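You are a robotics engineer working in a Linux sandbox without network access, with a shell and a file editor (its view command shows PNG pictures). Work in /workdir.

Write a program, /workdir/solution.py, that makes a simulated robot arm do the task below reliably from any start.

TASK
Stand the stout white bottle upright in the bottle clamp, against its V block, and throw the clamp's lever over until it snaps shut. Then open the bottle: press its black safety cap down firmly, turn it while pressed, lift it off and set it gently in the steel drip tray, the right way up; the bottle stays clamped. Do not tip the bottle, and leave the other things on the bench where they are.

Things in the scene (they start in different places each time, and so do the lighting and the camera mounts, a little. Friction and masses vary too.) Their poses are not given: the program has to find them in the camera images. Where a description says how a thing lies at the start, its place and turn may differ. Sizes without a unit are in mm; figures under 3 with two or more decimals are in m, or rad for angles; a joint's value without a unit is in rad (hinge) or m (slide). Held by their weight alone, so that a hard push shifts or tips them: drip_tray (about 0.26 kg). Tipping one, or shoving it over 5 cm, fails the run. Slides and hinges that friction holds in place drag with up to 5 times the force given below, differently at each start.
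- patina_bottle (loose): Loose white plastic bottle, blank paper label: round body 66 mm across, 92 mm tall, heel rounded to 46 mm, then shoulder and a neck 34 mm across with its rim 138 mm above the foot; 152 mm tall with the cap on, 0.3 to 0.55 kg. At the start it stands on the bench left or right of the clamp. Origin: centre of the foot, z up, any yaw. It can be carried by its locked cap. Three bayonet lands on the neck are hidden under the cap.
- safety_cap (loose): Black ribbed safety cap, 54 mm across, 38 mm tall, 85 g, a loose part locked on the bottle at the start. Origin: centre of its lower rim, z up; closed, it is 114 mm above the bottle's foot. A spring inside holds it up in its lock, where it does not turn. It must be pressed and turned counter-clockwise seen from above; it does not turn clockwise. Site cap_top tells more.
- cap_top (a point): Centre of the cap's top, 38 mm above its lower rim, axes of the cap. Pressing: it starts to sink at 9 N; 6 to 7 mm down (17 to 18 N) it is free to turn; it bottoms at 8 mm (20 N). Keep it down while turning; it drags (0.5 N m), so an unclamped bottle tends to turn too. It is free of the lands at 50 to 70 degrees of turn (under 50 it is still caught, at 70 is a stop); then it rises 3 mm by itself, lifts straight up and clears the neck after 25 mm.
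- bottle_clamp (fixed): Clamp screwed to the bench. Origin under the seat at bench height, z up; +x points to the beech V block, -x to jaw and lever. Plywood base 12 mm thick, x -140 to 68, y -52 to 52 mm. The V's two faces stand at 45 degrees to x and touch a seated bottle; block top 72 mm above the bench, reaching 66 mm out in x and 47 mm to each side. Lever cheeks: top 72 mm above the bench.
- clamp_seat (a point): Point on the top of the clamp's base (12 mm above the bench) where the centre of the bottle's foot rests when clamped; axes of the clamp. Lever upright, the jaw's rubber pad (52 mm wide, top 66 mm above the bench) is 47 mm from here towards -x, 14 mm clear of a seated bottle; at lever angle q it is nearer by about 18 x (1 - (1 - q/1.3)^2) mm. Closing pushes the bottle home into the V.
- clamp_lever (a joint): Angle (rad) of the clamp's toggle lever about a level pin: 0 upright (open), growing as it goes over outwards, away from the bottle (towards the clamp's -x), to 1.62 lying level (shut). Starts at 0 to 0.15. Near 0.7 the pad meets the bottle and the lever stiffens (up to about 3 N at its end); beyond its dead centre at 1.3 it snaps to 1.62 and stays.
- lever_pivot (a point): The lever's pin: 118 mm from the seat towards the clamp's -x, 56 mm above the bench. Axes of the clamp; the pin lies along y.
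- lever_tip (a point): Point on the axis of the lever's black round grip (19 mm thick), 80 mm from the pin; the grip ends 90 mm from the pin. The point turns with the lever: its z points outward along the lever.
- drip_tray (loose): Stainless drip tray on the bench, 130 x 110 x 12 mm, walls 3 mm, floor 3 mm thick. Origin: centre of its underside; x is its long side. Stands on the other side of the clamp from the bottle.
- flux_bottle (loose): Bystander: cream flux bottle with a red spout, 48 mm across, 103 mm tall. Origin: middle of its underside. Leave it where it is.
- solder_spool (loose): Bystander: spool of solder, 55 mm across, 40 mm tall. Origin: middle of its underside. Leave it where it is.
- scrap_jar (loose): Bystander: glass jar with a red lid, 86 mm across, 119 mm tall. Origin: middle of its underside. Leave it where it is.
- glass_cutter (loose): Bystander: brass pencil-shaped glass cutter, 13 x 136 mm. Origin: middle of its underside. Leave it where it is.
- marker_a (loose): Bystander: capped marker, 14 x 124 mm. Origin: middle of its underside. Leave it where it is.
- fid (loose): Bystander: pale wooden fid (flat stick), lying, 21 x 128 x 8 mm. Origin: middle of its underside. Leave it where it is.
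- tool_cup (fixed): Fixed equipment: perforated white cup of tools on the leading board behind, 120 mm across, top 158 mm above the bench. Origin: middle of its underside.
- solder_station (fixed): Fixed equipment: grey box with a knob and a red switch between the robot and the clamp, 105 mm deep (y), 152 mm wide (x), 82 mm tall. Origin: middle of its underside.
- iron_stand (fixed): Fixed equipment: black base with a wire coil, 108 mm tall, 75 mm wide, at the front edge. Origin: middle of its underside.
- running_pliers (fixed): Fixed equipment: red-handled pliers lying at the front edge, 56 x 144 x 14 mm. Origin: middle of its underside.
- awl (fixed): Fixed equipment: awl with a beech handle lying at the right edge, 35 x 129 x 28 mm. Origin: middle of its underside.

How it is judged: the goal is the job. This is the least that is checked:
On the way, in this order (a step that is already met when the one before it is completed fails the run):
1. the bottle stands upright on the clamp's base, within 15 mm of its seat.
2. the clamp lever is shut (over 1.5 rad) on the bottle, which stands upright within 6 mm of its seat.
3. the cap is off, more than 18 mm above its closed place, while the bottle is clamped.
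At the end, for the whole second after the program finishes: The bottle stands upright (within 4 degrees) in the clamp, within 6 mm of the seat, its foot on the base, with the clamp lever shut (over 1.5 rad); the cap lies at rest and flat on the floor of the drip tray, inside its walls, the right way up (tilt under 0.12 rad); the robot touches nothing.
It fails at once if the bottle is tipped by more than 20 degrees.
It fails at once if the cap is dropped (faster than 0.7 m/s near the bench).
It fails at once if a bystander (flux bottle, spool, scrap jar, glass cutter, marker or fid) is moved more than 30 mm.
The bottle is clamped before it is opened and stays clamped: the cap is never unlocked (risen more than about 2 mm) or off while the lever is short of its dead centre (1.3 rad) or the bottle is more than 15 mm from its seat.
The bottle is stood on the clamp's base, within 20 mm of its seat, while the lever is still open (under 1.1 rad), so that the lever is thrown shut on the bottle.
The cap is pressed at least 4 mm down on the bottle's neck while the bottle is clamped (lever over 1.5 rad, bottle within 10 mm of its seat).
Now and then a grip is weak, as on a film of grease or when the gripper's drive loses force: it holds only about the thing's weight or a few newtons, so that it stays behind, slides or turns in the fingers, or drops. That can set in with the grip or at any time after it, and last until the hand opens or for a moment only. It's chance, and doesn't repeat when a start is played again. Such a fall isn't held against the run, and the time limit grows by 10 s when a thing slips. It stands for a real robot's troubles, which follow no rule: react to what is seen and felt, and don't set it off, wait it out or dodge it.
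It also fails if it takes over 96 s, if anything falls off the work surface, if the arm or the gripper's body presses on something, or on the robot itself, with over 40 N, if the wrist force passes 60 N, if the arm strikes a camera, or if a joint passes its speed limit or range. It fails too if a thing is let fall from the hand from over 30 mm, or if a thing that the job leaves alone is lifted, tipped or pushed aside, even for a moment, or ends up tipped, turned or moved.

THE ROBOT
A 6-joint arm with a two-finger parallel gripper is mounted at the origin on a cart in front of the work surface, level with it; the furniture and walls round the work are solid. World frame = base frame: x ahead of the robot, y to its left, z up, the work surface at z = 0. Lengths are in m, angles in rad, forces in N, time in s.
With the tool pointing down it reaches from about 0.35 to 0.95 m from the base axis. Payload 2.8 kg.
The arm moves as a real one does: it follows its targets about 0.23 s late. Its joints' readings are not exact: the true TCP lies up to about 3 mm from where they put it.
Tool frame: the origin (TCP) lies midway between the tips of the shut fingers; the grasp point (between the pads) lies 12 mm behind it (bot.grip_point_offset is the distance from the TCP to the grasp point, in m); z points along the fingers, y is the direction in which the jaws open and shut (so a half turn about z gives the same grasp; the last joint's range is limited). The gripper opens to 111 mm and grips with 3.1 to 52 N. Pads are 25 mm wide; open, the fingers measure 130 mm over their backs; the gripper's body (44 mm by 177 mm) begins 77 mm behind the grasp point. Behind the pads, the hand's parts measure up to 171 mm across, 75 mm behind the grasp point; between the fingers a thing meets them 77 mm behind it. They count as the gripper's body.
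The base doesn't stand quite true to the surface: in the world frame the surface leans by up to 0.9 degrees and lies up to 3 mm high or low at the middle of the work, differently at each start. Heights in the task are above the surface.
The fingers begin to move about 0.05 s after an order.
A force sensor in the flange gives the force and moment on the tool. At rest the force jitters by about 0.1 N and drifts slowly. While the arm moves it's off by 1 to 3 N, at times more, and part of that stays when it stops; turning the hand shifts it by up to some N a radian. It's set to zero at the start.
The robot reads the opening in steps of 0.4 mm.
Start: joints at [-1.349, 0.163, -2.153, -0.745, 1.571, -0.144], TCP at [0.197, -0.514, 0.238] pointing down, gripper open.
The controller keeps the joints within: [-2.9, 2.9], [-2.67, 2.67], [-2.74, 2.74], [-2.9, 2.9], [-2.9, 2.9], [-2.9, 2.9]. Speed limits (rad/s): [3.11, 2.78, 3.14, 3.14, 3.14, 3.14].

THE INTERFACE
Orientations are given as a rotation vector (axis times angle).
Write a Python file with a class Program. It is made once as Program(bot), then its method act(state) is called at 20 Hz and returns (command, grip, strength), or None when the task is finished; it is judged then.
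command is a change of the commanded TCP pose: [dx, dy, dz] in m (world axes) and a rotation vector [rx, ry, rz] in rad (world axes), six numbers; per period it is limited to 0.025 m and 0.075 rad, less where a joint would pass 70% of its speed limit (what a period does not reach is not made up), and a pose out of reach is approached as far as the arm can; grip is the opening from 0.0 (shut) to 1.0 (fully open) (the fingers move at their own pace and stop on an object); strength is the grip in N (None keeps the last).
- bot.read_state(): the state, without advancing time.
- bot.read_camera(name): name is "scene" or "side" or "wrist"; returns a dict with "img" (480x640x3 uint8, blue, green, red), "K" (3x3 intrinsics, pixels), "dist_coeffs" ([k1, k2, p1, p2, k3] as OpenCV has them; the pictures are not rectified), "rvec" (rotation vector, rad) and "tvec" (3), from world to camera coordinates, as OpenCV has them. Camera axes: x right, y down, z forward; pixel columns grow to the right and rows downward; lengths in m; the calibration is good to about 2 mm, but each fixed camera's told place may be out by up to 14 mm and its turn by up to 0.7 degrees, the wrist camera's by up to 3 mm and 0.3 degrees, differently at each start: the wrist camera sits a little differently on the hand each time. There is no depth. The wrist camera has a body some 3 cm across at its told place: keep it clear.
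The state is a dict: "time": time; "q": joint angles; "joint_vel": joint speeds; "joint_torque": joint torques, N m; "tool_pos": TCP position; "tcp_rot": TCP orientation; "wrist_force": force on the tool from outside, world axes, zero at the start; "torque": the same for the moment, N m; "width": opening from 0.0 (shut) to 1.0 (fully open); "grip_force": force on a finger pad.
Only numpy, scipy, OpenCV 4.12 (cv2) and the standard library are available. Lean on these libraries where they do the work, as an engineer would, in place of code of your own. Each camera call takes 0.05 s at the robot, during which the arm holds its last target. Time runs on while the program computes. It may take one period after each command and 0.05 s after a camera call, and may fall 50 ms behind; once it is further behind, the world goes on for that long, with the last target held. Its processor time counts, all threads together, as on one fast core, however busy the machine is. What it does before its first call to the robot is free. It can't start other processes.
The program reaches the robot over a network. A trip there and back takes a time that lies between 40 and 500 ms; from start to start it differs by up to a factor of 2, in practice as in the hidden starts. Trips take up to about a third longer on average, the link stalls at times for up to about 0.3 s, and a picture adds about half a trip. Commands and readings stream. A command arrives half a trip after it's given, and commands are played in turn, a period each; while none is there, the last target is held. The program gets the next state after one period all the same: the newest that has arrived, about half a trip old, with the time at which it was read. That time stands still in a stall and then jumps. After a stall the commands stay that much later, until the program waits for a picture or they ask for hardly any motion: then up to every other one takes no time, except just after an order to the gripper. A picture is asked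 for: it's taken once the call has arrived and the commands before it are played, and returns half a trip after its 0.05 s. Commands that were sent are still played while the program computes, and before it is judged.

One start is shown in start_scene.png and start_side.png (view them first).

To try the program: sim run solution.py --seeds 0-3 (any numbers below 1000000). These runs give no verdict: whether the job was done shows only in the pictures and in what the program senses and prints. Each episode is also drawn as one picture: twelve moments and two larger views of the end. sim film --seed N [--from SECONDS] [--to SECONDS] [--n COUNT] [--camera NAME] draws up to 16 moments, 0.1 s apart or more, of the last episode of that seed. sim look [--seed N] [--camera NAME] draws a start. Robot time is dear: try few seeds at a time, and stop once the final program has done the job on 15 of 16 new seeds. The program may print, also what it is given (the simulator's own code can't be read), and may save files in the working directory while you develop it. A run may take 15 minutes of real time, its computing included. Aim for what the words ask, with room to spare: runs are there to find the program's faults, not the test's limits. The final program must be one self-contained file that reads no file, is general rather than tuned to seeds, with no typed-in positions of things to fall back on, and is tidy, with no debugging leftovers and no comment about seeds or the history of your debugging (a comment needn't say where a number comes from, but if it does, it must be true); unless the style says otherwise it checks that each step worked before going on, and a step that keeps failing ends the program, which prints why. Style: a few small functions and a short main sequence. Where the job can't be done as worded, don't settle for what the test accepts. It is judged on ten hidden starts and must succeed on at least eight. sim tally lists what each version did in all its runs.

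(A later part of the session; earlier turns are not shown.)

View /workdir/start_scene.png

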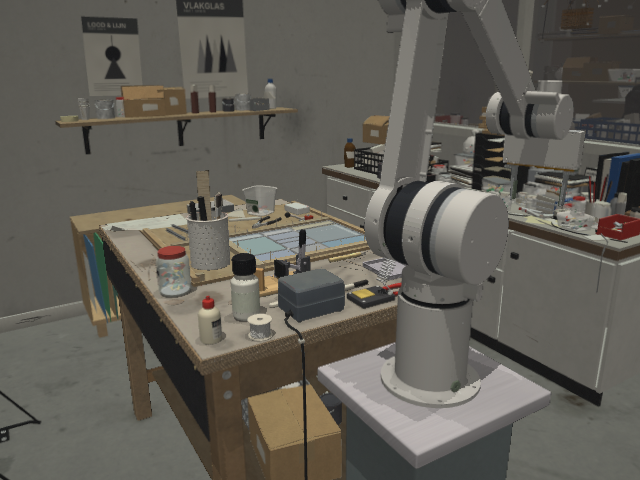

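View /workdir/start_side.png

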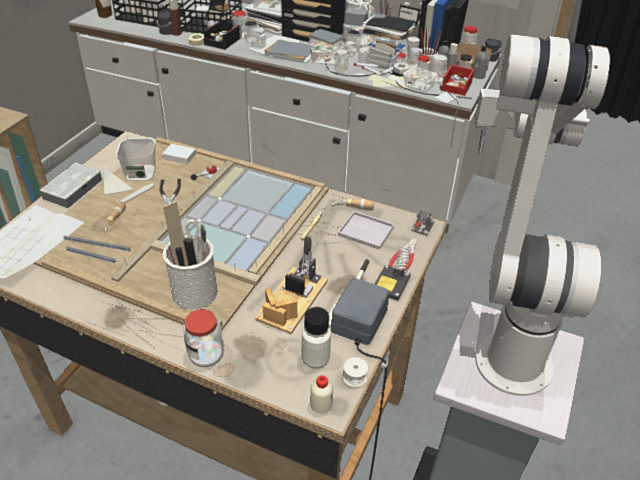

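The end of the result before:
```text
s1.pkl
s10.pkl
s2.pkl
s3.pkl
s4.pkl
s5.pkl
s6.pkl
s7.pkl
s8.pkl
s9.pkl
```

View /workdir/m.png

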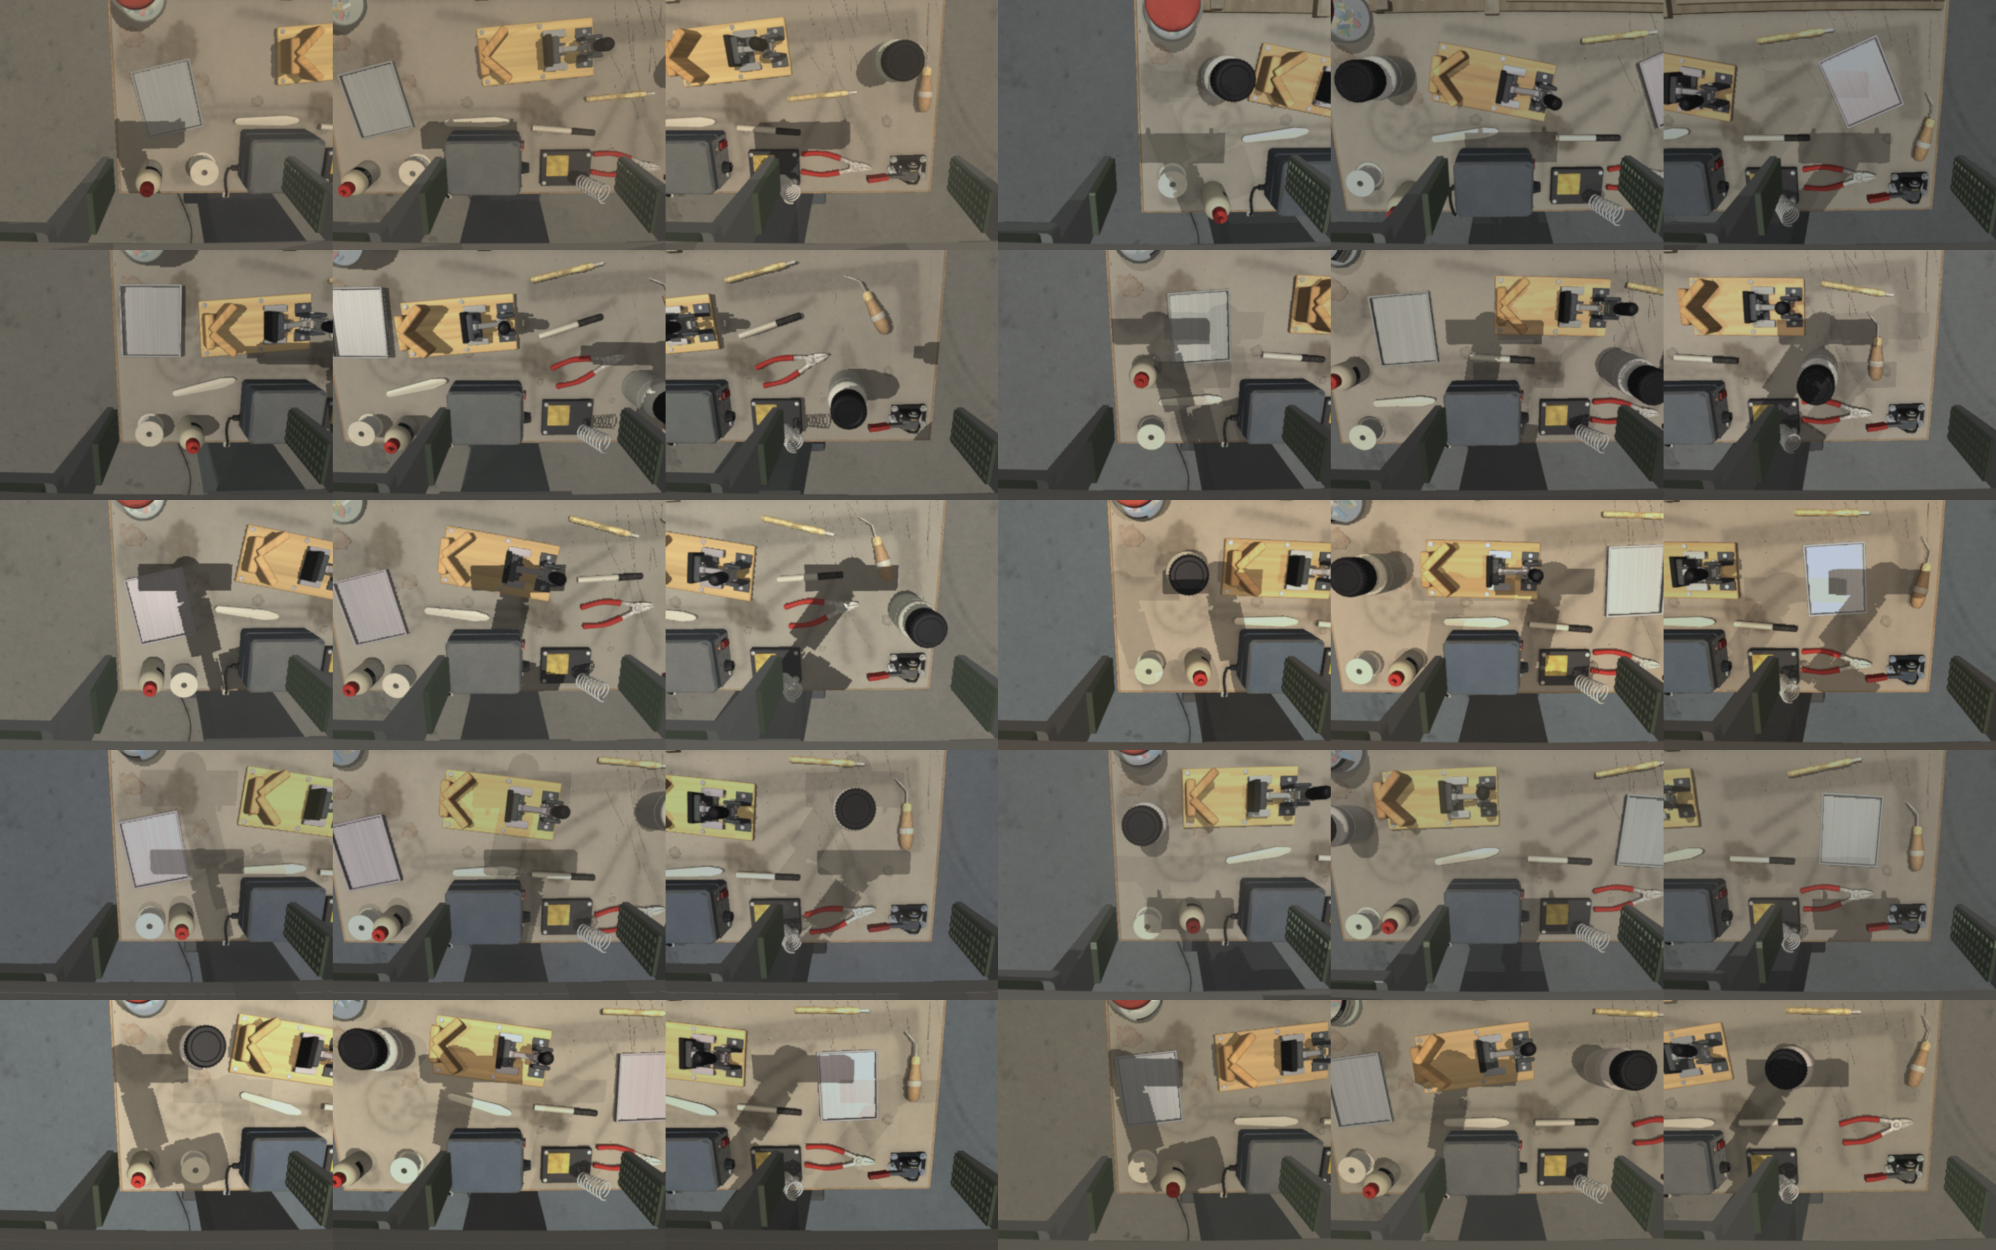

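```bash
cd /workdir; cat > vis.py <<'E'
import cv2
import numpy as np
from scipy.ndimage import gaussian_filter1d
from scipy.optimize import least_squares
from scipy.spatial.transform import Rotation

CAP_RADIUS, CAP_HEIGHT = 0.027, 0.038
def rot_z(a):
    c, s = np.cos(a), np.sin(a)
    return np.array([[c, -s, 0], [s, c, 0], [0, 0, 1]])

class View:
    def __init__(self, shot):
        self.img = shot["img"].astype(np.float32)
        self.lens = shot["K"], shot["dist_coeffs"]
        self.img = cv2.undistort(self.img, *self.lens)
        rot = Rotation.from_rotvec(np.ravel(shot["rvec"])).as_matrix()
        self.eye = -rot.T @ np.ravel(shot["tvec"])
        self.projection = shot["K"] @ rot

    def colours(self, points):
        uvw = (points - self.eye) @ self.projection.T
        uv = (uvw[..., :2] / uvw[..., 2:]).astype(np.float32)
        return cv2.remap(self.img, uv, None, cv2.INTER_LINEAR, borderValue=(np.nan,) * 3)

def rectangle(x0, x1, half_y):
    corners = np.array([[x0, -half_y, 0], [x1, -half_y, 0], [x1, half_y, 0], [x0, half_y, 0]])
    points = np.vstack([np.linspace(a, b, 32)[1:-1] for a, b in zip(corners, np.roll(corners, -1, 0))])
    normals = np.repeat([[0, -1, 0], [1, 0, 0], [0, 1, 0], [-1, 0, 0]], 30, 0)
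    return lambda pose, eye: (pose[:3] + points @ rot_z(pose[3]).T, normals @ rot_z(pose[3]).T)

def cap_outline(pose, eye):
    a = np.linspace(0, 2 * np.pi, 120, endpoint=False)
    normals = np.c_[np.cos(a), np.sin(a), 0 * a]
    points = pose[:3] + CAP_RADIUS * normals
    points[np.sum((eye - points) * normals, 1) > 0, 2] -= CAP_HEIGHT
    return points, normals

def darkness(bgr): return -bgr.mean(-1) / 100
def yellowness(bgr): return 3 * (1 - (bgr[..., 0]+10) / (bgr[..., 1:].mean(-1) + 10))
def logb(bgr): return 4*np.log(bgr[...,0]+10)

def search(view, outline, feature, z, yaws, step=0.002):
    span = np.arange(-0.32, 0.32, step)
    grid = np.dstack(np.meshgrid(span + view.eye[0], span + view.eye[1], z))
    plan = cv2.GaussianBlur(feature(view.colours(grid)), (0, 0), 0.8)
    gy, gx = np.nan_to_num(np.gradient(plan))
    edges = np.dstack([gx * gx - gy * gy, 2 * gx * gy]) / (gx * gx + gy * gy + 0.04 ** 2)[..., None]
    best = (-1, None)
    for yaw in yaws:
        points, n = outline(np.array([0, 0, 0, yaw]), np.array([0, 0, 1]))
        cells = np.rint(points[:, :2] / step).astype(int)
        half = abs(cells).max()
        kernel = np.zeros((2 * half + 1, 2 * half + 1, 2), np.float32)
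        np.add.at(kernel, tuple(cells.T[::-1] + half), np.c_[n[:, 0]**2 - n[:, 1]**2, 2 * n[:, 0] * n[:, 1]] / len(n))
        _, score, _, (col, row) = cv2.minMaxLoc(cv2.matchTemplate(edges.astype(np.float32), kernel, cv2.TM_CCORR))
        if score > best[0]:
            best = score, np.r_[grid[row + half, col + half], yaw]
    return best

def refine(view, outline, feature, pose, reaches=(0.006, 0.003, .002)):
    for reach in reaches:
        points, normals = outline(pose, view.eye)
        shifts = np.arange(-reach, reach, 0.0001)
        profiles = feature(view.colours(points[:, None] + normals[:, None] * shifts[:, None]))
        slopes = np.nan_to_num(gaussian_filter1d(profiles, 4, order=1, mode="nearest"))
        rays = points + normals * shifts[slopes.argmin(1), None] - view.eye
        def misfit(p):
            pts, nrm = outline(p, view.eye)
            hits = view.eye + rays * (pts[:, 2:] - view.eye[2]) / rays[:, 2:]
            return np.sum((hits - pts) * nrm, 1)*1000
        fit = least_squares(misfit, pose, loss="cauchy", f_scale=0.4)
        pose = fit.x
    return np.mean(abs(fit.fun) < 0.7), pose
CL=rectangle(-.14,.068,.052); TR=rectangle(-.064,.064,.054)
E
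cat > t.py <<'E'
from vis import *
import pickle,time
np.set_printoptions(precision=4,suppress=True,linewidth=200)
for i in range(1,11):
    o=pickle.load(open(f'd/s{i}.pkl','rb')); V=[View(o[f'w{k}']) for k in range(3)]
    print(i)
    for n,ol,f,z,ys in [('cap',cap_outline,darkness,.152,[0]),('clamp',CL,yellowness,.012,np.radians(np.arange(50,131,2))),('tray',TR,logb,.012,np.radians(np.arange(0,180,3)))]:
        t=time.process_time(); r=[search(v,ol,f,z,ys) for v in V]; t=time.process_time()-t
        k=np.argmax([x[0] for x in r])
        print('  ',n,np.array([x[0] for x in r]),r[k][1],refine(V[k],ol,f,r[k][1]) if n!='tray' else '','%.2f'%t)
E
python3 t.py
```

```text
1
   cap [0.8913 0.4802 0.5681] [ 0.5652 -0.3361  0.152   0.    ] (np.float64(0.9416666666666667), array([ 0.5661, -0.3407,  0.1468,  0.    ])) 0.06
   clamp [0.3725 0.7679 0.3079] [ 0.5767 -0.0227  0.012   1.6755] (np.float64(0.8583333333333333), array([ 0.5776, -0.0213,  0.0117,  1.6663])) 0.67
   tray [0.5351 0.8869 0.7372] [0.4967 0.2413 0.012  0.2094]  1.04
2
   cap [0.7756 0.558  0.5447] [ 0.4231 -0.2662  0.152   0.    ] (np.float64(0.9416666666666667), array([ 0.4156, -0.2671,  0.1361,  0.    ])) 0.06
   clamp [0.3788 0.7047 0.7801] [0.5354 0.1211 0.012  1.6406] (np.float64(0.85), array([0.535 , 0.1206, 0.012 , 1.6506])) 0.74
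   tray [0.5926 0.6674 0.9051] [0.5474 0.2771 0.012  0.    ]  1.07
3
   cap [0.8419 0.4538 0.6266] [ 0.4711 -0.3801  0.152   0.    ] (np.float64(0.9083333333333333), array([ 0.4664, -0.3854,  0.1365,  0.    ])) 0.06
   clamp [0.2907 0.6379 0.439 ] [0.5667 0.0493 0.012  1.3963] (np.float64(0.8083333333333333), array([0.5658, 0.0457, 0.009 , 1.3963])) 0.74
   tray [0.692  0.6781 0.8338] [0.4775 0.2611 0.012  0.2094]  1.09
4
   cap [0.9753 0.488  0.5574] [ 0.5692 -0.2742  0.152   0.    ] (np.float64(1.0), array([ 0.5683, -0.2747,  0.1481,  0.    ])) 0.07
   clamp [0.3403 0.5998 0.4325] [0.5787 0.0413 0.012  1.4661] (np.float64(0.8166666666666667), array([0.5797, 0.0423, 0.011 , 1.4531])) 0.77
   tray [0.6752 0.6688 0.8723] [0.4883 0.2716 0.012  0.2094]  1.12
5
   cap [0.5384 0.6318 0.9713] [0.5834 0.1951 0.152  0.    ] (np.float64(0.9916666666666667), array([0.5841, 0.1949, 0.1497, 0.    ])) 0.06
   clamp [0.346  0.6014 0.6008] [0.5867 0.0594 0.012  1.4312] (np.float64(0.8), array([0.5868, 0.0598, 0.0092, 1.4405])) 0.73
   tray [0.8191 0.6747 0.6799] [ 0.5172 -0.2702  0.012   0.0524]  1.07
6
   cap [0.5136 0.6073 0.8903] [0.5738 0.2092 0.152  0.    ] (np.float64(0.9666666666666667), array([0.5732, 0.2062, 0.1492, 0.    ])) 0.06
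   clamp [0.4236 0.5619 0.4425] [0.5625 0.0694 0.012  1.3963] (np.float64(0.8083333333333333), array([0.5641, 0.0717, 0.0145, 1.3814])) 0.72
   tray [0.937  0.6639 0.6431] [ 0.5559 -0.2929  0.012   0.4189]  1.02
7
   cap [0.8507 0.5176 0.6154] [ 0.4648 -0.2223  0.152   0.    ] (np.float64(0.9416666666666667), array([ 0.4574, -0.221 ,  0.1416,  0.    ])) 0.06
   clamp [0.4486 0.7469 0.3095] [ 0.5747 -0.0527  0.012   1.5359] (np.float64(0.9), array([ 0.5743, -0.0535,  0.0123,  1.5494])) 0.70
   tray [0.6063 0.8445 0.7699] [0.5307 0.1853 0.012  0.0524]  1.03
8
   cap [0.5387 0.6197 0.9502] [0.5474 0.2131 0.152  0.    ] (np.float64(0.9833333333333333), array([0.547 , 0.2132, 0.1473, 0.    ])) 0.06
   clamp [0.4189 0.5984 0.6577] [0.5494 0.0751 0.012  1.5359] (np.float64(0.7166666666666667), array([ 0.5486,  0.0713, -0.004 ,  1.5373])) 0.69
   tray [0.8807 0.6996 0.6841] [ 0.5331 -0.2542  0.012   0.0524]  0.98
9
   cap [0.4751 0.542  0.9511] [0.5474 0.2751 0.152  0.    ] (np.float64(0.975), array([0.5461, 0.277 , 0.1473, 0.    ])) 0.06
   clamp [0.3293 0.7494 0.7624] [0.5874 0.1491 0.012  1.6057] (np.float64(0.8583333333333333), array([0.5869, 0.1488, 0.0113, 1.606 ])) 0.69
   tray [0.8394 0.6722 0.595 ] [ 0.5312 -0.2822  0.012   3.0892]  1.00
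10
   cap [0.9288 0.6612 0.4808] [ 0.5566 -0.1846  0.152   0.    ] (np.float64(0.9666666666666667), array([ 0.5551, -0.1824,  0.1437,  0.    ])) 0.06
   clamp [0.3271 0.6305 0.6868] [0.5676 0.0873 0.012  1.7104] (np.float64(0.6), array([ 0.5659,  0.0855, -0.0001,  1.699 ])) 0.69
   tray [0.5779 0.704  0.7623] [0.5156 0.2733 0.012  0.1047]  1.00
```

```bash
cd /workdir; cat > t2.py <<'E'
from vis import *
import pickle
np.set_printoptions(precision=4,suppress=True,linewidth=200)
T=[]
for i in [1,3,4,5,6,8,9,10]:
    o=pickle.load(open(f'd/s{i}.pkl','rb')); v=View(o['w1'])
    s,p=search(v,CL,yellowness,.012,np.radians(np.arange(50,131,2))); s,p=refine(v,CL,yellowness,p); print(i,s,p,v.eye)
    g=np.dstack(np.meshgrid(np.arange(-.16,.09,.0005),np.arange(-.07,.07,.0005),0))@rot_z(p[3]).T+p[:3]
    c=v.colours(g); y=np.dstack([yellowness(c)*150]*3)
    for a in (c,y):
        a[[36,244],40:456:8]=(0,0,255); a[36:244:8,[40,456]]=(0,0,255)
    T.append(np.hstack([c,y]))
cv2.imwrite('m.png',np.clip(np.nan_to_num(np.hstack([np.vstack(T[:4]),np.vstack(T[4:])])),0,255).astype('u1'))
E
python3 t2.py
```

View /workdir/m.png

```text
1 0.8583333333333333 [ 0.5776 -0.0213  0.0117  1.6663] [ 0.5727 -0.0027  0.5134]
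3 0.8083333333333333 [0.5658 0.0457 0.009  1.3963] [ 0.5727 -0.0027  0.5134]
4 0.8166666666666667 [0.5797 0.0423 0.011  1.4531] [ 0.5727 -0.0027  0.5134]
5 0.8 [0.5868 0.0598 0.0092 1.4405] [ 0.5727 -0.0026  0.5134]
6 0.8083333333333333 [0.5641 0.0717 0.0145 1.3814] [0.6025 0.0174 0.4929]
8 0.8333333333333334 [0.5507 0.0729 0.0093 1.5405] [ 0.5727 -0.0027  0.5134]
9 0.9166666666666666 [0.5867 0.1479 0.0095 1.6062] [ 0.5727 -0.0027  0.5134]
10 0.8 [0.5668 0.0862 0.0103 1.6965] [ 0.5727 -0.0027  0.5134]
```

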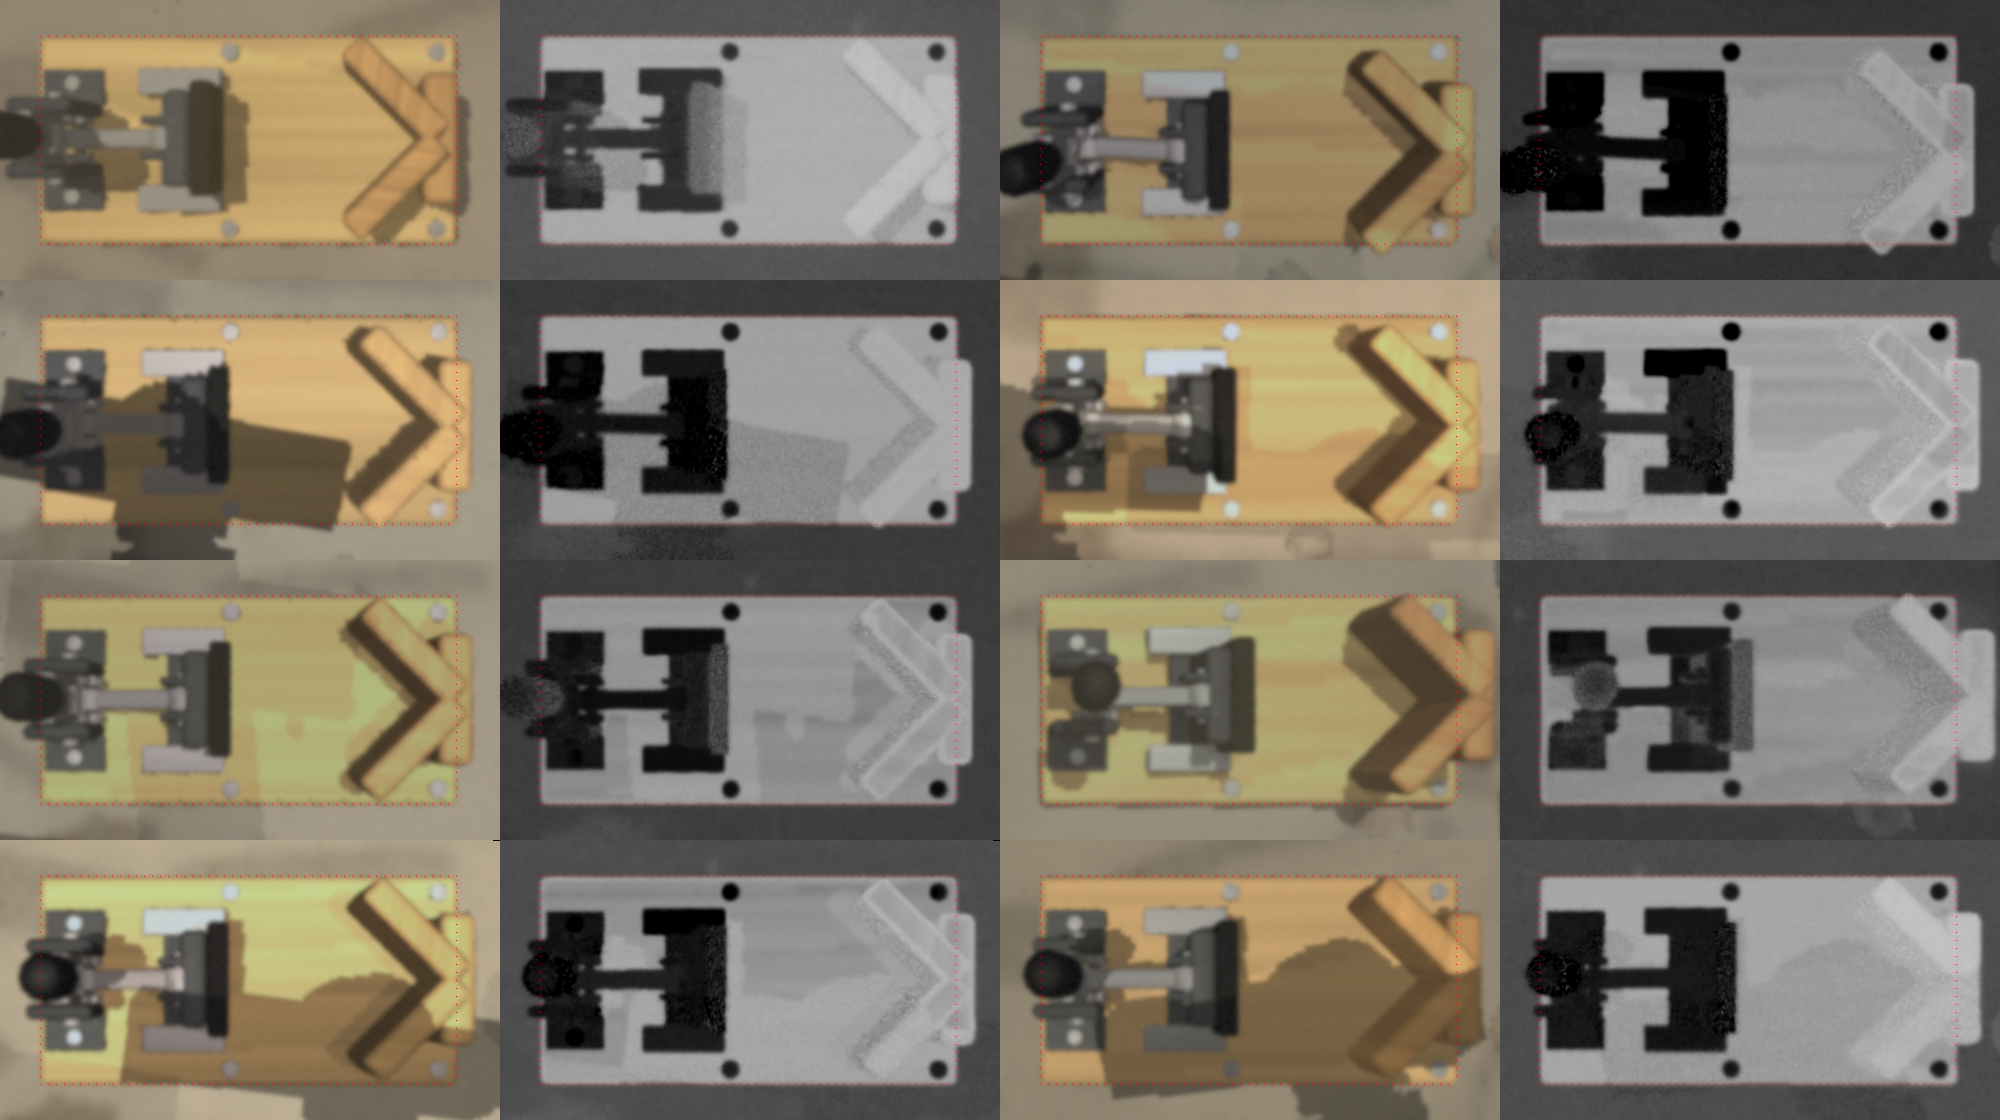

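```bash
cd /workdir; cat > solution.py <<'E'
"""Clamp the bottle, open its safety cap and set the cap in the drip tray.

Things are found by fitting their known outlines to wrist-camera pictures. The steps are
generators that yield one motion command per period. Units: m, rad, N, s. A pose is
(x, y, z, yaw) of a thing's top face; the hand always points down.
"""
from collections import namedtuple

import cv2
import numpy as np
from scipy.ndimage import gaussian_filter1d
from scipy.optimize import least_squares
from scipy.spatial.transform import Rotation

PERIOD = 0.05
UP = np.array([0.0, 0.0, 1.0])

FULL_OPENING = 0.111
CAP_RADIUS, CAP_HEIGHT = 0.027, 0.038
BOTTLE_HEIGHT = 0.152
BASE_HEIGHT = 0.012
TRAY_HEIGHT, TRAY_FLOOR = 0.012, 0.003
LEVER_PIN = np.array([-0.118, 0.0, 0.044])  # from the seat, in the clamp's axes

SURVEY_POINTS = [(0.51, -0.28, 0.35), (0.51, -0.01, 0.35), (0.51, 0.21, 0.35)]
CAMERA_OFFSET = np.array([0.072, 0.019, 0.0])  # level offset from the TCP at yaw 0
CLEAR_HEIGHT = 0.20  # the empty hand passes over the bottle and the lever
CAP_OPENING = 0.076
FIRM_GRIP = 50.0
TRIES = 3


class StepFailed(Exception):
    """A step's check did not pass."""


def require(condition, reason):
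    if not condition:
        raise StepFailed(reason)


def rot_z(angle):
    return Rotation.from_rotvec(angle * UP).as_matrix()


def at_height(point, z):
    return np.array([point[0], point[1], z])


def to_world(pose, point):
    return pose[:3] + np.asarray(point) @ rot_z(pose[3]).T


# ---------------------------------------------------------------- seeing

class View:
    """A picture that is sampled at world points."""

    def __init__(self, shot):
        rot = Rotation.from_rotvec(np.ravel(shot["rvec"])).as_matrix()
        self.img = cv2.undistort(shot["img"].astype(np.float32), shot["K"], shot["dist_coeffs"])
        self.eye = -rot.T @ np.ravel(shot["tvec"])
        self.projection = shot["K"] @ rot

    def colours(self, points):
        """Colours of a 2-D array of points; NaN outside the picture."""
        uvw = (points - self.eye) @ self.projection.T
        uv = (uvw[..., :2] / uvw[..., 2:]).astype(np.float32)
        return cv2.remap(self.img, uv, None, cv2.INTER_LINEAR, borderValue=(np.nan,) * 3)

    def grid(self, z, step):
        """Points of the level plane at height z under the camera."""
        span = np.arange(-0.32, 0.32, step)
        return np.dstack(np.meshgrid(span + self.eye[0], span + self.eye[1], z))


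def darkness(bgr):
    return -bgr.mean(-1) / 100


def yellowness(bgr):
    return 3 - 3 * (bgr[..., 0] + 10) / (bgr[..., 1:].mean(-1) + 10)


def log_blue(bgr):
    return 4 * np.log(bgr[..., 0] + 10)


def rectangle_outline(x0, x1, half_y, hidden_y=0.0):
    """Outline function of a rectangle whose ends are hidden within hidden_y of its axis."""
    along, across = np.linspace(x0, x1, 32)[1:-1], np.linspace(hidden_y, half_y, 15)[1:-2]
    rows = [(x, side * half_y, 0, 0, side, 0) for side in (-1, 1) for x in along]
    rows += [(x, y, 0, end, 0, 0) for x, end in ((x0, -1), (x1, 1)) for y in (*across, *-across)]
    points, normals = np.hsplit(np.array(rows), 2)
    return lambda pose, eye: (to_world(pose, points), normals @ rot_z(pose[3]).T)


def cap_outline(pose, eye):
    """Points and outward normals of the cap's silhouette: top rim far, lower rim near."""
    angles = np.linspace(0, 2 * np.pi, 120, endpoint=False)
    normals = np.c_[np.cos(angles), np.sin(angles), np.zeros_like(angles)]
    points = pose[:3] + CAP_RADIUS * normals
    points[np.sum((eye - points) * normals, 1) > 0, 2] -= CAP_HEIGHT
    return points, normals


Shape = namedtuple("Shape", "name outline feature yaws min_score")
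CAP = Shape("cap", cap_outline, darkness, [0.0], 0.7)
CLAMP = Shape("clamp", rectangle_outline(-0.140, 0.068, 0.052, 0.037), yellowness,
              np.radians(np.arange(46, 135, 2)), 0.6)
TRAY = Shape("tray", rectangle_outline(-0.064, 0.064, 0.054), log_blue,
             np.radians(np.arange(0, 180, 3)), 0.65)


def search(view, shape, z, allowed=None, step=0.002):
    """Score and pose at height z where edge directions agree best with the shape's outline."""
    grid = view.grid(z, step)
    plan = cv2.GaussianBlur(shape.feature(view.colours(grid)), (0, 0), 0.8)
    gy, gx = np.nan_to_num(np.gradient(plan))
    edges = np.dstack([gx**2 - gy**2, 2 * gx * gy]) / (gx**2 + gy**2 + 0.04**2)[..., None]
    mask = np.ones(plan.shape, np.uint8) if allowed is None else allowed(grid).astype(np.uint8)
    found = []
    for yaw in shape.yaws:
        points, normals = shape.outline(np.array([0, 0, 0, yaw]), UP)
        cols, rows, _ = np.rint(points / step).astype(int).T
        nx, ny, _ = normals.T
        half = max(abs(cols).max(), abs(rows).max())
        kernel = np.zeros((2 * half + 1, 2 * half + 1, 2), np.float32)
        np.add.at(kernel, (rows + half, cols + half), np.c_[nx**2 - ny**2, 2 * nx * ny] / len(nx))
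        scores = cv2.matchTemplate(edges.astype(np.float32), kernel, cv2.TM_CCORR)
        _, score, _, (col, row) = cv2.minMaxLoc(scores, mask[half:-half, half:-half])
        found.append((score, np.r_[grid[row + half, col + half], yaw]))
    return max(found, key=lambda match: match[0])


def refine(view, shape, pose):
    """Fit the outline to the edges near it; returns the share of it that fits, and the pose."""
    def misfit_mm(trial, rays):
        points, normals = shape.outline(trial, view.eye)
        hits = view.eye + rays * (points[:, 2:] - view.eye[2]) / rays[:, 2:]
        return 1000 * np.sum((hits - points) * normals, 1)

    bounds = pose - [0.03, 0.03, 0.03, 0.2], pose + [0.03, 0.03, 0.03, 0.2]
    for reach in (0.008, 0.004, 0.002):
        points, normals = shape.outline(pose, view.eye)
        shifts = np.arange(-reach, reach, 0.0001)[:, None]
        profiles = shape.feature(view.colours(points[:, None] + normals[:, None] * shifts))
        slopes = np.nan_to_num(gaussian_filter1d(profiles, 4, order=1, mode="nearest"))
        rays = points + normals * shifts[slopes.argmin(1)] - view.eye
        fit = least_squares(misfit_mm, pose, bounds=bounds, loss="cauchy", f_scale=0.4,
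                            ftol=1e-4, max_nfev=40, args=(rays,))
        pose = fit.x
    return np.mean(abs(fit.fun) < 0.7), pose


def best_pose(shape, matches):
    score, pose = max(matches, key=lambda match: match[0])
    require(score >= shape.min_score, f"cannot see the {shape.name} (match {score:.2f})")
    return pose


def locate(views, shape, z, allowed=None):
    return best_pose(shape, [refine(v, shape, search(v, shape, z, allowed)[1]) for v in views])


def near(point, radius):
    return lambda grid: np.linalg.norm(grid[..., :2] - point[:2], axis=-1) < radius


def find_tray(views, clamp, bottle):
    """The tray lies on the other side of the clamp from the bottle."""
    middle = to_world(clamp, (-0.036, 0, 0))[1]
    side = np.sign(middle - bottle[1])
    views = sorted(views, key=lambda view: side * view.eye[1])[1:]
    return best_pose(TRAY, [search(v, TRAY, TRAY_HEIGHT, lambda g: side * (g[..., 1] - middle) > 0.15)
                            for v in views])


def clear_yaw(views, place):
    """Least hand yaw that keeps its body off the red tops of the jar and the flux bottle."""
    tops = []
    for view in views:
        grid = view.grid(0.11, 0.004)
        bgr = view.colours(grid)
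        tops.append(grid[bgr[..., 2] > 1.8 * bgr[..., 1] + 5] - place[:3])

    def merit(yaw):
        gaps = np.maximum(abs(np.vstack(tops) @ rot_z(yaw))[:, :2] - (0.022, 0.089), 0)
        return np.linalg.norm(gaps, axis=1).min(initial=0.03) - 0.01 * abs(yaw)

    return max(np.radians(np.arange(-45, 46, 5)), key=merit)


def lever_lies_level(view, clamp):
    """Whether the black grip shows as far out as only a level lever reaches."""
    def brightness(y):
        line = LEVER_PIN + np.linspace((-0.06, y, 0), (-0.082, y, 0), 12)
        return np.median(view.colours(to_world(clamp, line)[None]))

    return brightness(0) < 0.7 * max(brightness(-0.016), brightness(0.016))


# ---------------------------------------------------------------- moving

class Arm:
    """Keeps the commanded pose, the gripper's orders and the newest state."""

    def __init__(self, bot):
        self.bot = bot
        self.state = bot.read_state()
        self.pos = np.array(self.state["tool_pos"])
        self.rot = Rotation.from_rotvec(self.state["tcp_rot"])
        self.opening, self.strength = FULL_OPENING, FIRM_GRIP

    @property
    def yaw(self):
        x, y, _ = self.rot.apply((1, 0, 0))
        return np.arctan2(y, x)

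    @property
    def width(self):
        return self.state["width"] * FULL_OPENING

    def holds_cap(self):
        return abs(self.width - 2 * CAP_RADIUS) < 0.005

    def step(self, shift=(0, 0, 0), turn=(0, 0, 0)):
        self.pos = self.pos + shift
        self.rot = Rotation.from_rotvec(turn) * self.rot
        yield np.r_[shift, turn].astype(float)

    def move(self, pos, yaw=None, speed=0.3):
        """Straight move, eased in and out; speed is its mean speed."""
        shift = pos - self.pos
        goal = self.rot if yaw is None else Rotation.from_euler("xz", (np.pi, yaw))
        turn = (goal * self.rot.inv()).as_rotvec()
        length = np.linalg.norm(shift)
        duration = max(length / speed, 2 * np.sqrt(length), np.linalg.norm(turn) / 0.95)
        phase = np.linspace(0, 1, int(duration / PERIOD) + 2)
        for share in np.diff(3 * phase**2 - 2 * phase**3):
            yield from self.step(share * shift, share * turn)

    def wait(self, duration):
        """Hold still for this long on the robot's clock; returns the mean wrist force."""
        end, forces = self.state["time"] + duration, []
        while self.state["time"] < end or len(forces) < duration / PERIOD:
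            yield from self.step()
            forces.append(self.state["wrist_force"])
        return np.mean(forces, 0)

    def settle(self):
        """Wait until the arm has caught up with its target."""
        yield from self.wait(0.25)
        for _ in range(20):
            lag = np.linalg.norm(self.state["tool_pos"] - self.pos)
            if lag < 0.003 and abs(self.state["joint_vel"]).max() < 0.015:
                break
            yield from self.wait(0.04)

    def feel(self):
        """The wrist force at rest."""
        yield from self.settle()
        return (yield from self.wait(0.14))

    def look(self):
        yield from self.settle()
        return View(self.bot.read_camera("wrist"))

    def fingers(self, opening):
        """Order an opening and wait until the fingers have reached it or stopped on a thing."""
        self.opening, start = opening, self.width
        for _ in range(15):
            before = self.width
            yield from self.wait(0.14)
            started = abs(self.width - start) > 0.003 or abs(self.width - opening) < 0.002
            if started and abs(self.width - before) < 0.0005:
                break

    def push(self, direction, distance, force, speed, rest):
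        """Creep along a direction until resisted by this force over rest; returns whether it was."""
        start, slack = self.pos, self.pos - self.state["tool_pos"]
        idle = 0
        while idle < 12:
            lead = (self.pos - self.state["tool_pos"] - slack) @ direction
            if (rest - self.state["wrist_force"]) @ direction > force:
                yield from self.step(-lead * direction)
                return True
            going = (self.pos - start) @ direction < distance and lead < 0.5 * speed + 0.001
            idle = 0 if going else idle + 1
            yield from self.step(going * speed * PERIOD * direction)
        return False


# ---------------------------------------------------------------- the job

def rise(arm, z=CLEAR_HEIGHT):
    yield from arm.move(at_height(arm.pos, max(z, arm.pos[2])))


def let_go(arm):
    yield from arm.fingers(CAP_OPENING)
    yield from rise(arm)


def survey(arm):
    arm.opening = FULL_OPENING
    views = []
    for point in SURVEY_POINTS:
        yield from arm.move(np.array(point), 0.0)
        views.append((yield from arm.look()))
    return views


def look_down_on(arm, point, yaw):
    arm.opening = FULL_OPENING
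    yield from arm.move(at_height(point, CLEAR_HEIGHT) - rot_z(yaw) @ CAMERA_OFFSET, yaw)
    return (yield from arm.look())


def sight_cap(arm, guess, yaw):
    """Hover over the cap and measure the centre of its top."""
    arm.opening = FULL_OPENING
    yield from arm.move(at_height(guess, max(guess[2] + 0.035, 0.18)), yaw)
    view = yield from arm.look()
    return locate([view], CAP, guess[2], near(guess, 0.04))[:3]


def measure_camera_error(arm, guess, yaw):
    """See the cap from two hand yaws: the part of the result that turns with the hand is error."""
    first = yield from sight_cap(arm, guess, yaw + np.pi / 2)
    second = yield from sight_cap(arm, guess, yaw)
    turned = rot_z(yaw + np.pi / 2) - rot_z(yaw)
    error = np.r_[np.linalg.solve(turned[:2, :2], (first - second)[:2]), 0]
    require(np.linalg.norm(error) < 0.008, "two views of the cap disagree")
    return error, second - rot_z(yaw) @ error


def grip_cap(arm, top, depth):
    """Grip the cap with the fingertips this far below its top; returns the force before it."""
    arm.opening = CAP_OPENING
    yield from arm.move(at_height(top, arm.pos[2]))
    yield from arm.move(top - depth * UP, speed=0.1)
    rest = yield from arm.feel()
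    yield from arm.fingers(0.0)
    require(arm.holds_cap(), "the fingers missed the cap")
    return rest


def seat_bottle(arm, top, clamp):
    depth = 0.032
    reach = BOTTLE_HEIGHT - depth
    yield from grip_cap(arm, top, depth)
    yield from arm.move(at_height(top, reach + 0.17), speed=0.2)
    entry = to_world(clamp, (-0.005, 0, reach + 0.006))
    yield from arm.move(at_height(entry, arm.pos[2]), speed=0.25)
    require(arm.holds_cap(), "the bottle slipped from the hand")
    yield from arm.move(entry, speed=0.1)
    rest = yield from arm.feel()
    yield from arm.push(rot_z(clamp[3])[:, 0], 0.007, 2.5, 0.006, rest)
    rest = yield from arm.feel()
    landed = yield from arm.push(-UP, 0.015, 6.0, 0.006, rest)
    require(landed, "the bottle did not meet the clamp's base")
    yield from arm.settle()
    yield from let_go(arm)


def throw_lever(arm, clamp):
    """Sweep the shut fingertips round the pin, behind the lever's grip."""
    def behind_grip(angle, gap=0.014):
        along, back = np.array([-np.sin(angle), 0, np.cos(angle)]), np.array([np.cos(angle), 0, np.sin(angle)])
        return to_world(clamp, LEVER_PIN + 0.070 * along + 0.0095 * back + (gap, 0, 0))

    yaw = clamp[3] - np.pi / 2
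    start = behind_grip(0.0, 0.03)
    arm.opening = 0.0
    yield from arm.move(at_height(start, CLEAR_HEIGHT), yaw)
    yield from arm.fingers(0.0)
    yield from arm.move(start, speed=0.12)
    yield from arm.move(behind_grip(0.0, 0.008), speed=0.04)
    for angle in np.linspace(0, 1.48, 50):
        yield from arm.step(behind_grip(angle, 0.008) - arm.pos)
    yield from arm.settle()
    yield from rise(arm)
    view = yield from look_down_on(arm, to_world(clamp, (-0.1, 0, 0)), yaw)
    require(lever_lies_level(view, clamp), "the lever did not snap shut")


def open_cap(arm, top):
    rest = yield from grip_cap(arm, top, 0.026)
    pressed = yield from arm.push(-UP, 0.014, 23.0, 0.006, rest)
    require(pressed, "the cap could not be pressed down")
    yield from arm.settle()
    for _ in range(40):
        yield from arm.step(turn=np.radians(64 / 40) * UP)
    yield from arm.settle()
    caught = yield from arm.push(UP, 0.02, 8.0, 0.015, rest)
    require(not caught, "the cap is still locked")
    yield from arm.move(arm.pos + 0.035 * UP, speed=0.06)
    require(arm.holds_cap(), "the cap slipped from the hand")


def set_cap_down(arm, tray, yaw):
    yield from arm.move(at_height(tray, arm.pos[2]), yaw, speed=0.2)
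    yield from arm.move(at_height(tray, TRAY_FLOOR + CAP_HEIGHT - 0.026 + 0.012), speed=0.12)
    rest = yield from arm.feel()
    landed = yield from arm.push(-UP, 0.025, 2.5, 0.006, rest)
    require(landed, "the cap did not meet the tray")
    yield from arm.settle()
    yield from let_go(arm)


def job(arm):
    views = yield from survey(arm)
    bottle = at_height(locate(views, CAP, BOTTLE_HEIGHT), BOTTLE_HEIGHT)
    clamp = locate(views[1:2], CLAMP, BASE_HEIGHT)
    tray = find_tray(views, clamp, bottle)
    yaw = clamp[3] - np.pi / 2
    view = yield from look_down_on(arm, to_world(clamp, (-0.02, 0, 0)), yaw)
    clamp = best_pose(CLAMP, [refine(view, CLAMP, clamp)])
    error, top = yield from measure_camera_error(arm, bottle, yaw)
    print("error", error, top)
    clamp[:3] -= rot_z(yaw) @ error
    yield from seat_bottle(arm, top, clamp)
    yield from sight_cap(arm, to_world(clamp, BOTTLE_HEIGHT * UP), yaw)
    yield from throw_lever(arm, clamp)
    top = yield from sight_cap(arm, to_world(clamp, BOTTLE_HEIGHT * UP), yaw - 0.55)
    yield from open_cap(arm, top - rot_z(arm.yaw) @ error)
    yield from set_cap_down(arm, tray[:3] - error, clear_yaw(views, tray))
    yield from sight_cap(arm, at_height(tray, TRAY_FLOOR + CAP_HEIGHT), arm.yaw)


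class Program:
    def __init__(self, bot):
        cv2.setNumThreads(1)
        self.arm = Arm(bot)
        self.commands = job(self.arm)

    def act(self, state):
        self.arm.state = state
        try:
            command = next(self.commands)
        except StopIteration:
            return None
        except StepFailed as failure:
            print(f"Stopped: {failure}")
            return None
        return command, self.arm.opening / FULL_OPENING, self.arm.strength
E
cat > tail.py <<'E'

import pickle
np.set_printoptions(precision=4,suppress=True,linewidth=200)
_bp=best_pose
def best_pose(shape,m):
    print('  %.1f'%_P.arm.state['time'],shape.name,np.round([x[0] for x in m],2),max(m,key=lambda x:x[0])[1]); return _bp(shape,m)
class _Bot:
    def __init__(s,b): s.b=b; s.shots=[]
    def read_state(s): return s.b.read_state()
    def read_camera(s,n):
        c=s.b.read_camera(n); s.shots.append((_P.arm.state['time'],c)); return c
_Prog=Program
class Program(_Prog):
    def __init__(s,bot):
        global _P; _P=s; s.b=_Bot(bot); s.log=[]; super().__init__(s.b)
    def act(s,st):
        r=super().act(st)
        g=s.commands; names=[]
        while g is not None and hasattr(g,'gi_code'): names.append(g.gi_code.co_name); g=g.gi_yieldfrom
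        s.log.append((st,s.arm.pos.copy(),s.arm.yaw,'/'.join(names[1:])))
        if s.b.shots and (r is None or len(s.log)%100==0):
            f='d/r%d.pkl'%int(s.b.shots[0][1]['img'].sum())
            if len(s.log)<=100: print('LOG',f)
            pickle.dump((s.log,s.b.shots),open(f,'wb'))
        return r
E
cat > go.sh <<'E'
cat solution.py tail.py $2 > dev.py; sim run dev.py --seeds $1 > out.txt; cat out.txt | grep -v -E "LOG|printed:"
awk '/^seed [0-9]+:/{s=$2; gsub(":","",s)} /LOG/{print "mv",$2,"d/run" s ".pkl"}' out.txt | sh
E
cat > show.py <<'E'
import pickle,sys,numpy as np
np.set_printoptions(precision=1,suppress=True,linewidth=220,floatmode='fixed')
L,S=pickle.load(open(f'd/run{sys.argv[1]}.pkl','rb'))
a,b,k=float(sys.argv[2]),float(sys.argv[3]),int(sys.argv[4])
for st,p,y,n in L[::k]:
    if a<=st['time']<=b: print('%.2f'%st['time'],st['tool_pos']*1000,(p-st['tool_pos'])*1000,'%.0f'%np.degrees(y),'F',st['wrist_force'],'T %.2f %.2f %.2f'%tuple(st['torque']),'w%.1f g%.0f'%(st['width']*111,st['grip_force']),n[-28:])
E
sh go.sh 1
```

```text
seed 1: ran (56.03 s, 1.01 s of it while the program computed)
  peaks (forces smoothed over 0.04 s; joint_speed as a share of its limit): {'wrist_N': 37.85, 'joint_speed': 0.53}
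      5.5 cap [0.88 0.3  0.42] [ 0.5659 -0.3404  0.1466  0.    ]
      5.5 clamp [1.] [ 0.5777 -0.0214  0.0109  1.666 ]
      5.5 tray [0.92 0.72] [0.4963 0.248  0.012  0.2094]
      8.4 clamp [0.99] [ 0.5774 -0.0218  0.0102  1.6663]
      10.9 cap [0.92] [ 0.567  -0.3463  0.1475  0.    ]
      13.4 cap [0.94] [ 0.5648 -0.3402  0.1479  0.    ]
    error [-0.004   0.0023  0.    ] [ 0.5689 -0.3421  0.1479]
      25.9 cap [0.9] [ 0.5775 -0.0221  0.1588  0.    ]
      35.3 cap [0.88] [ 0.5793 -0.02    0.1593  0.    ]
      54.5 cap [0.91] [0.4977 0.2483 0.0364 0.    ]
seed 1 drawn, picture: /workdir/pics/film_17_1.png
1 run
```

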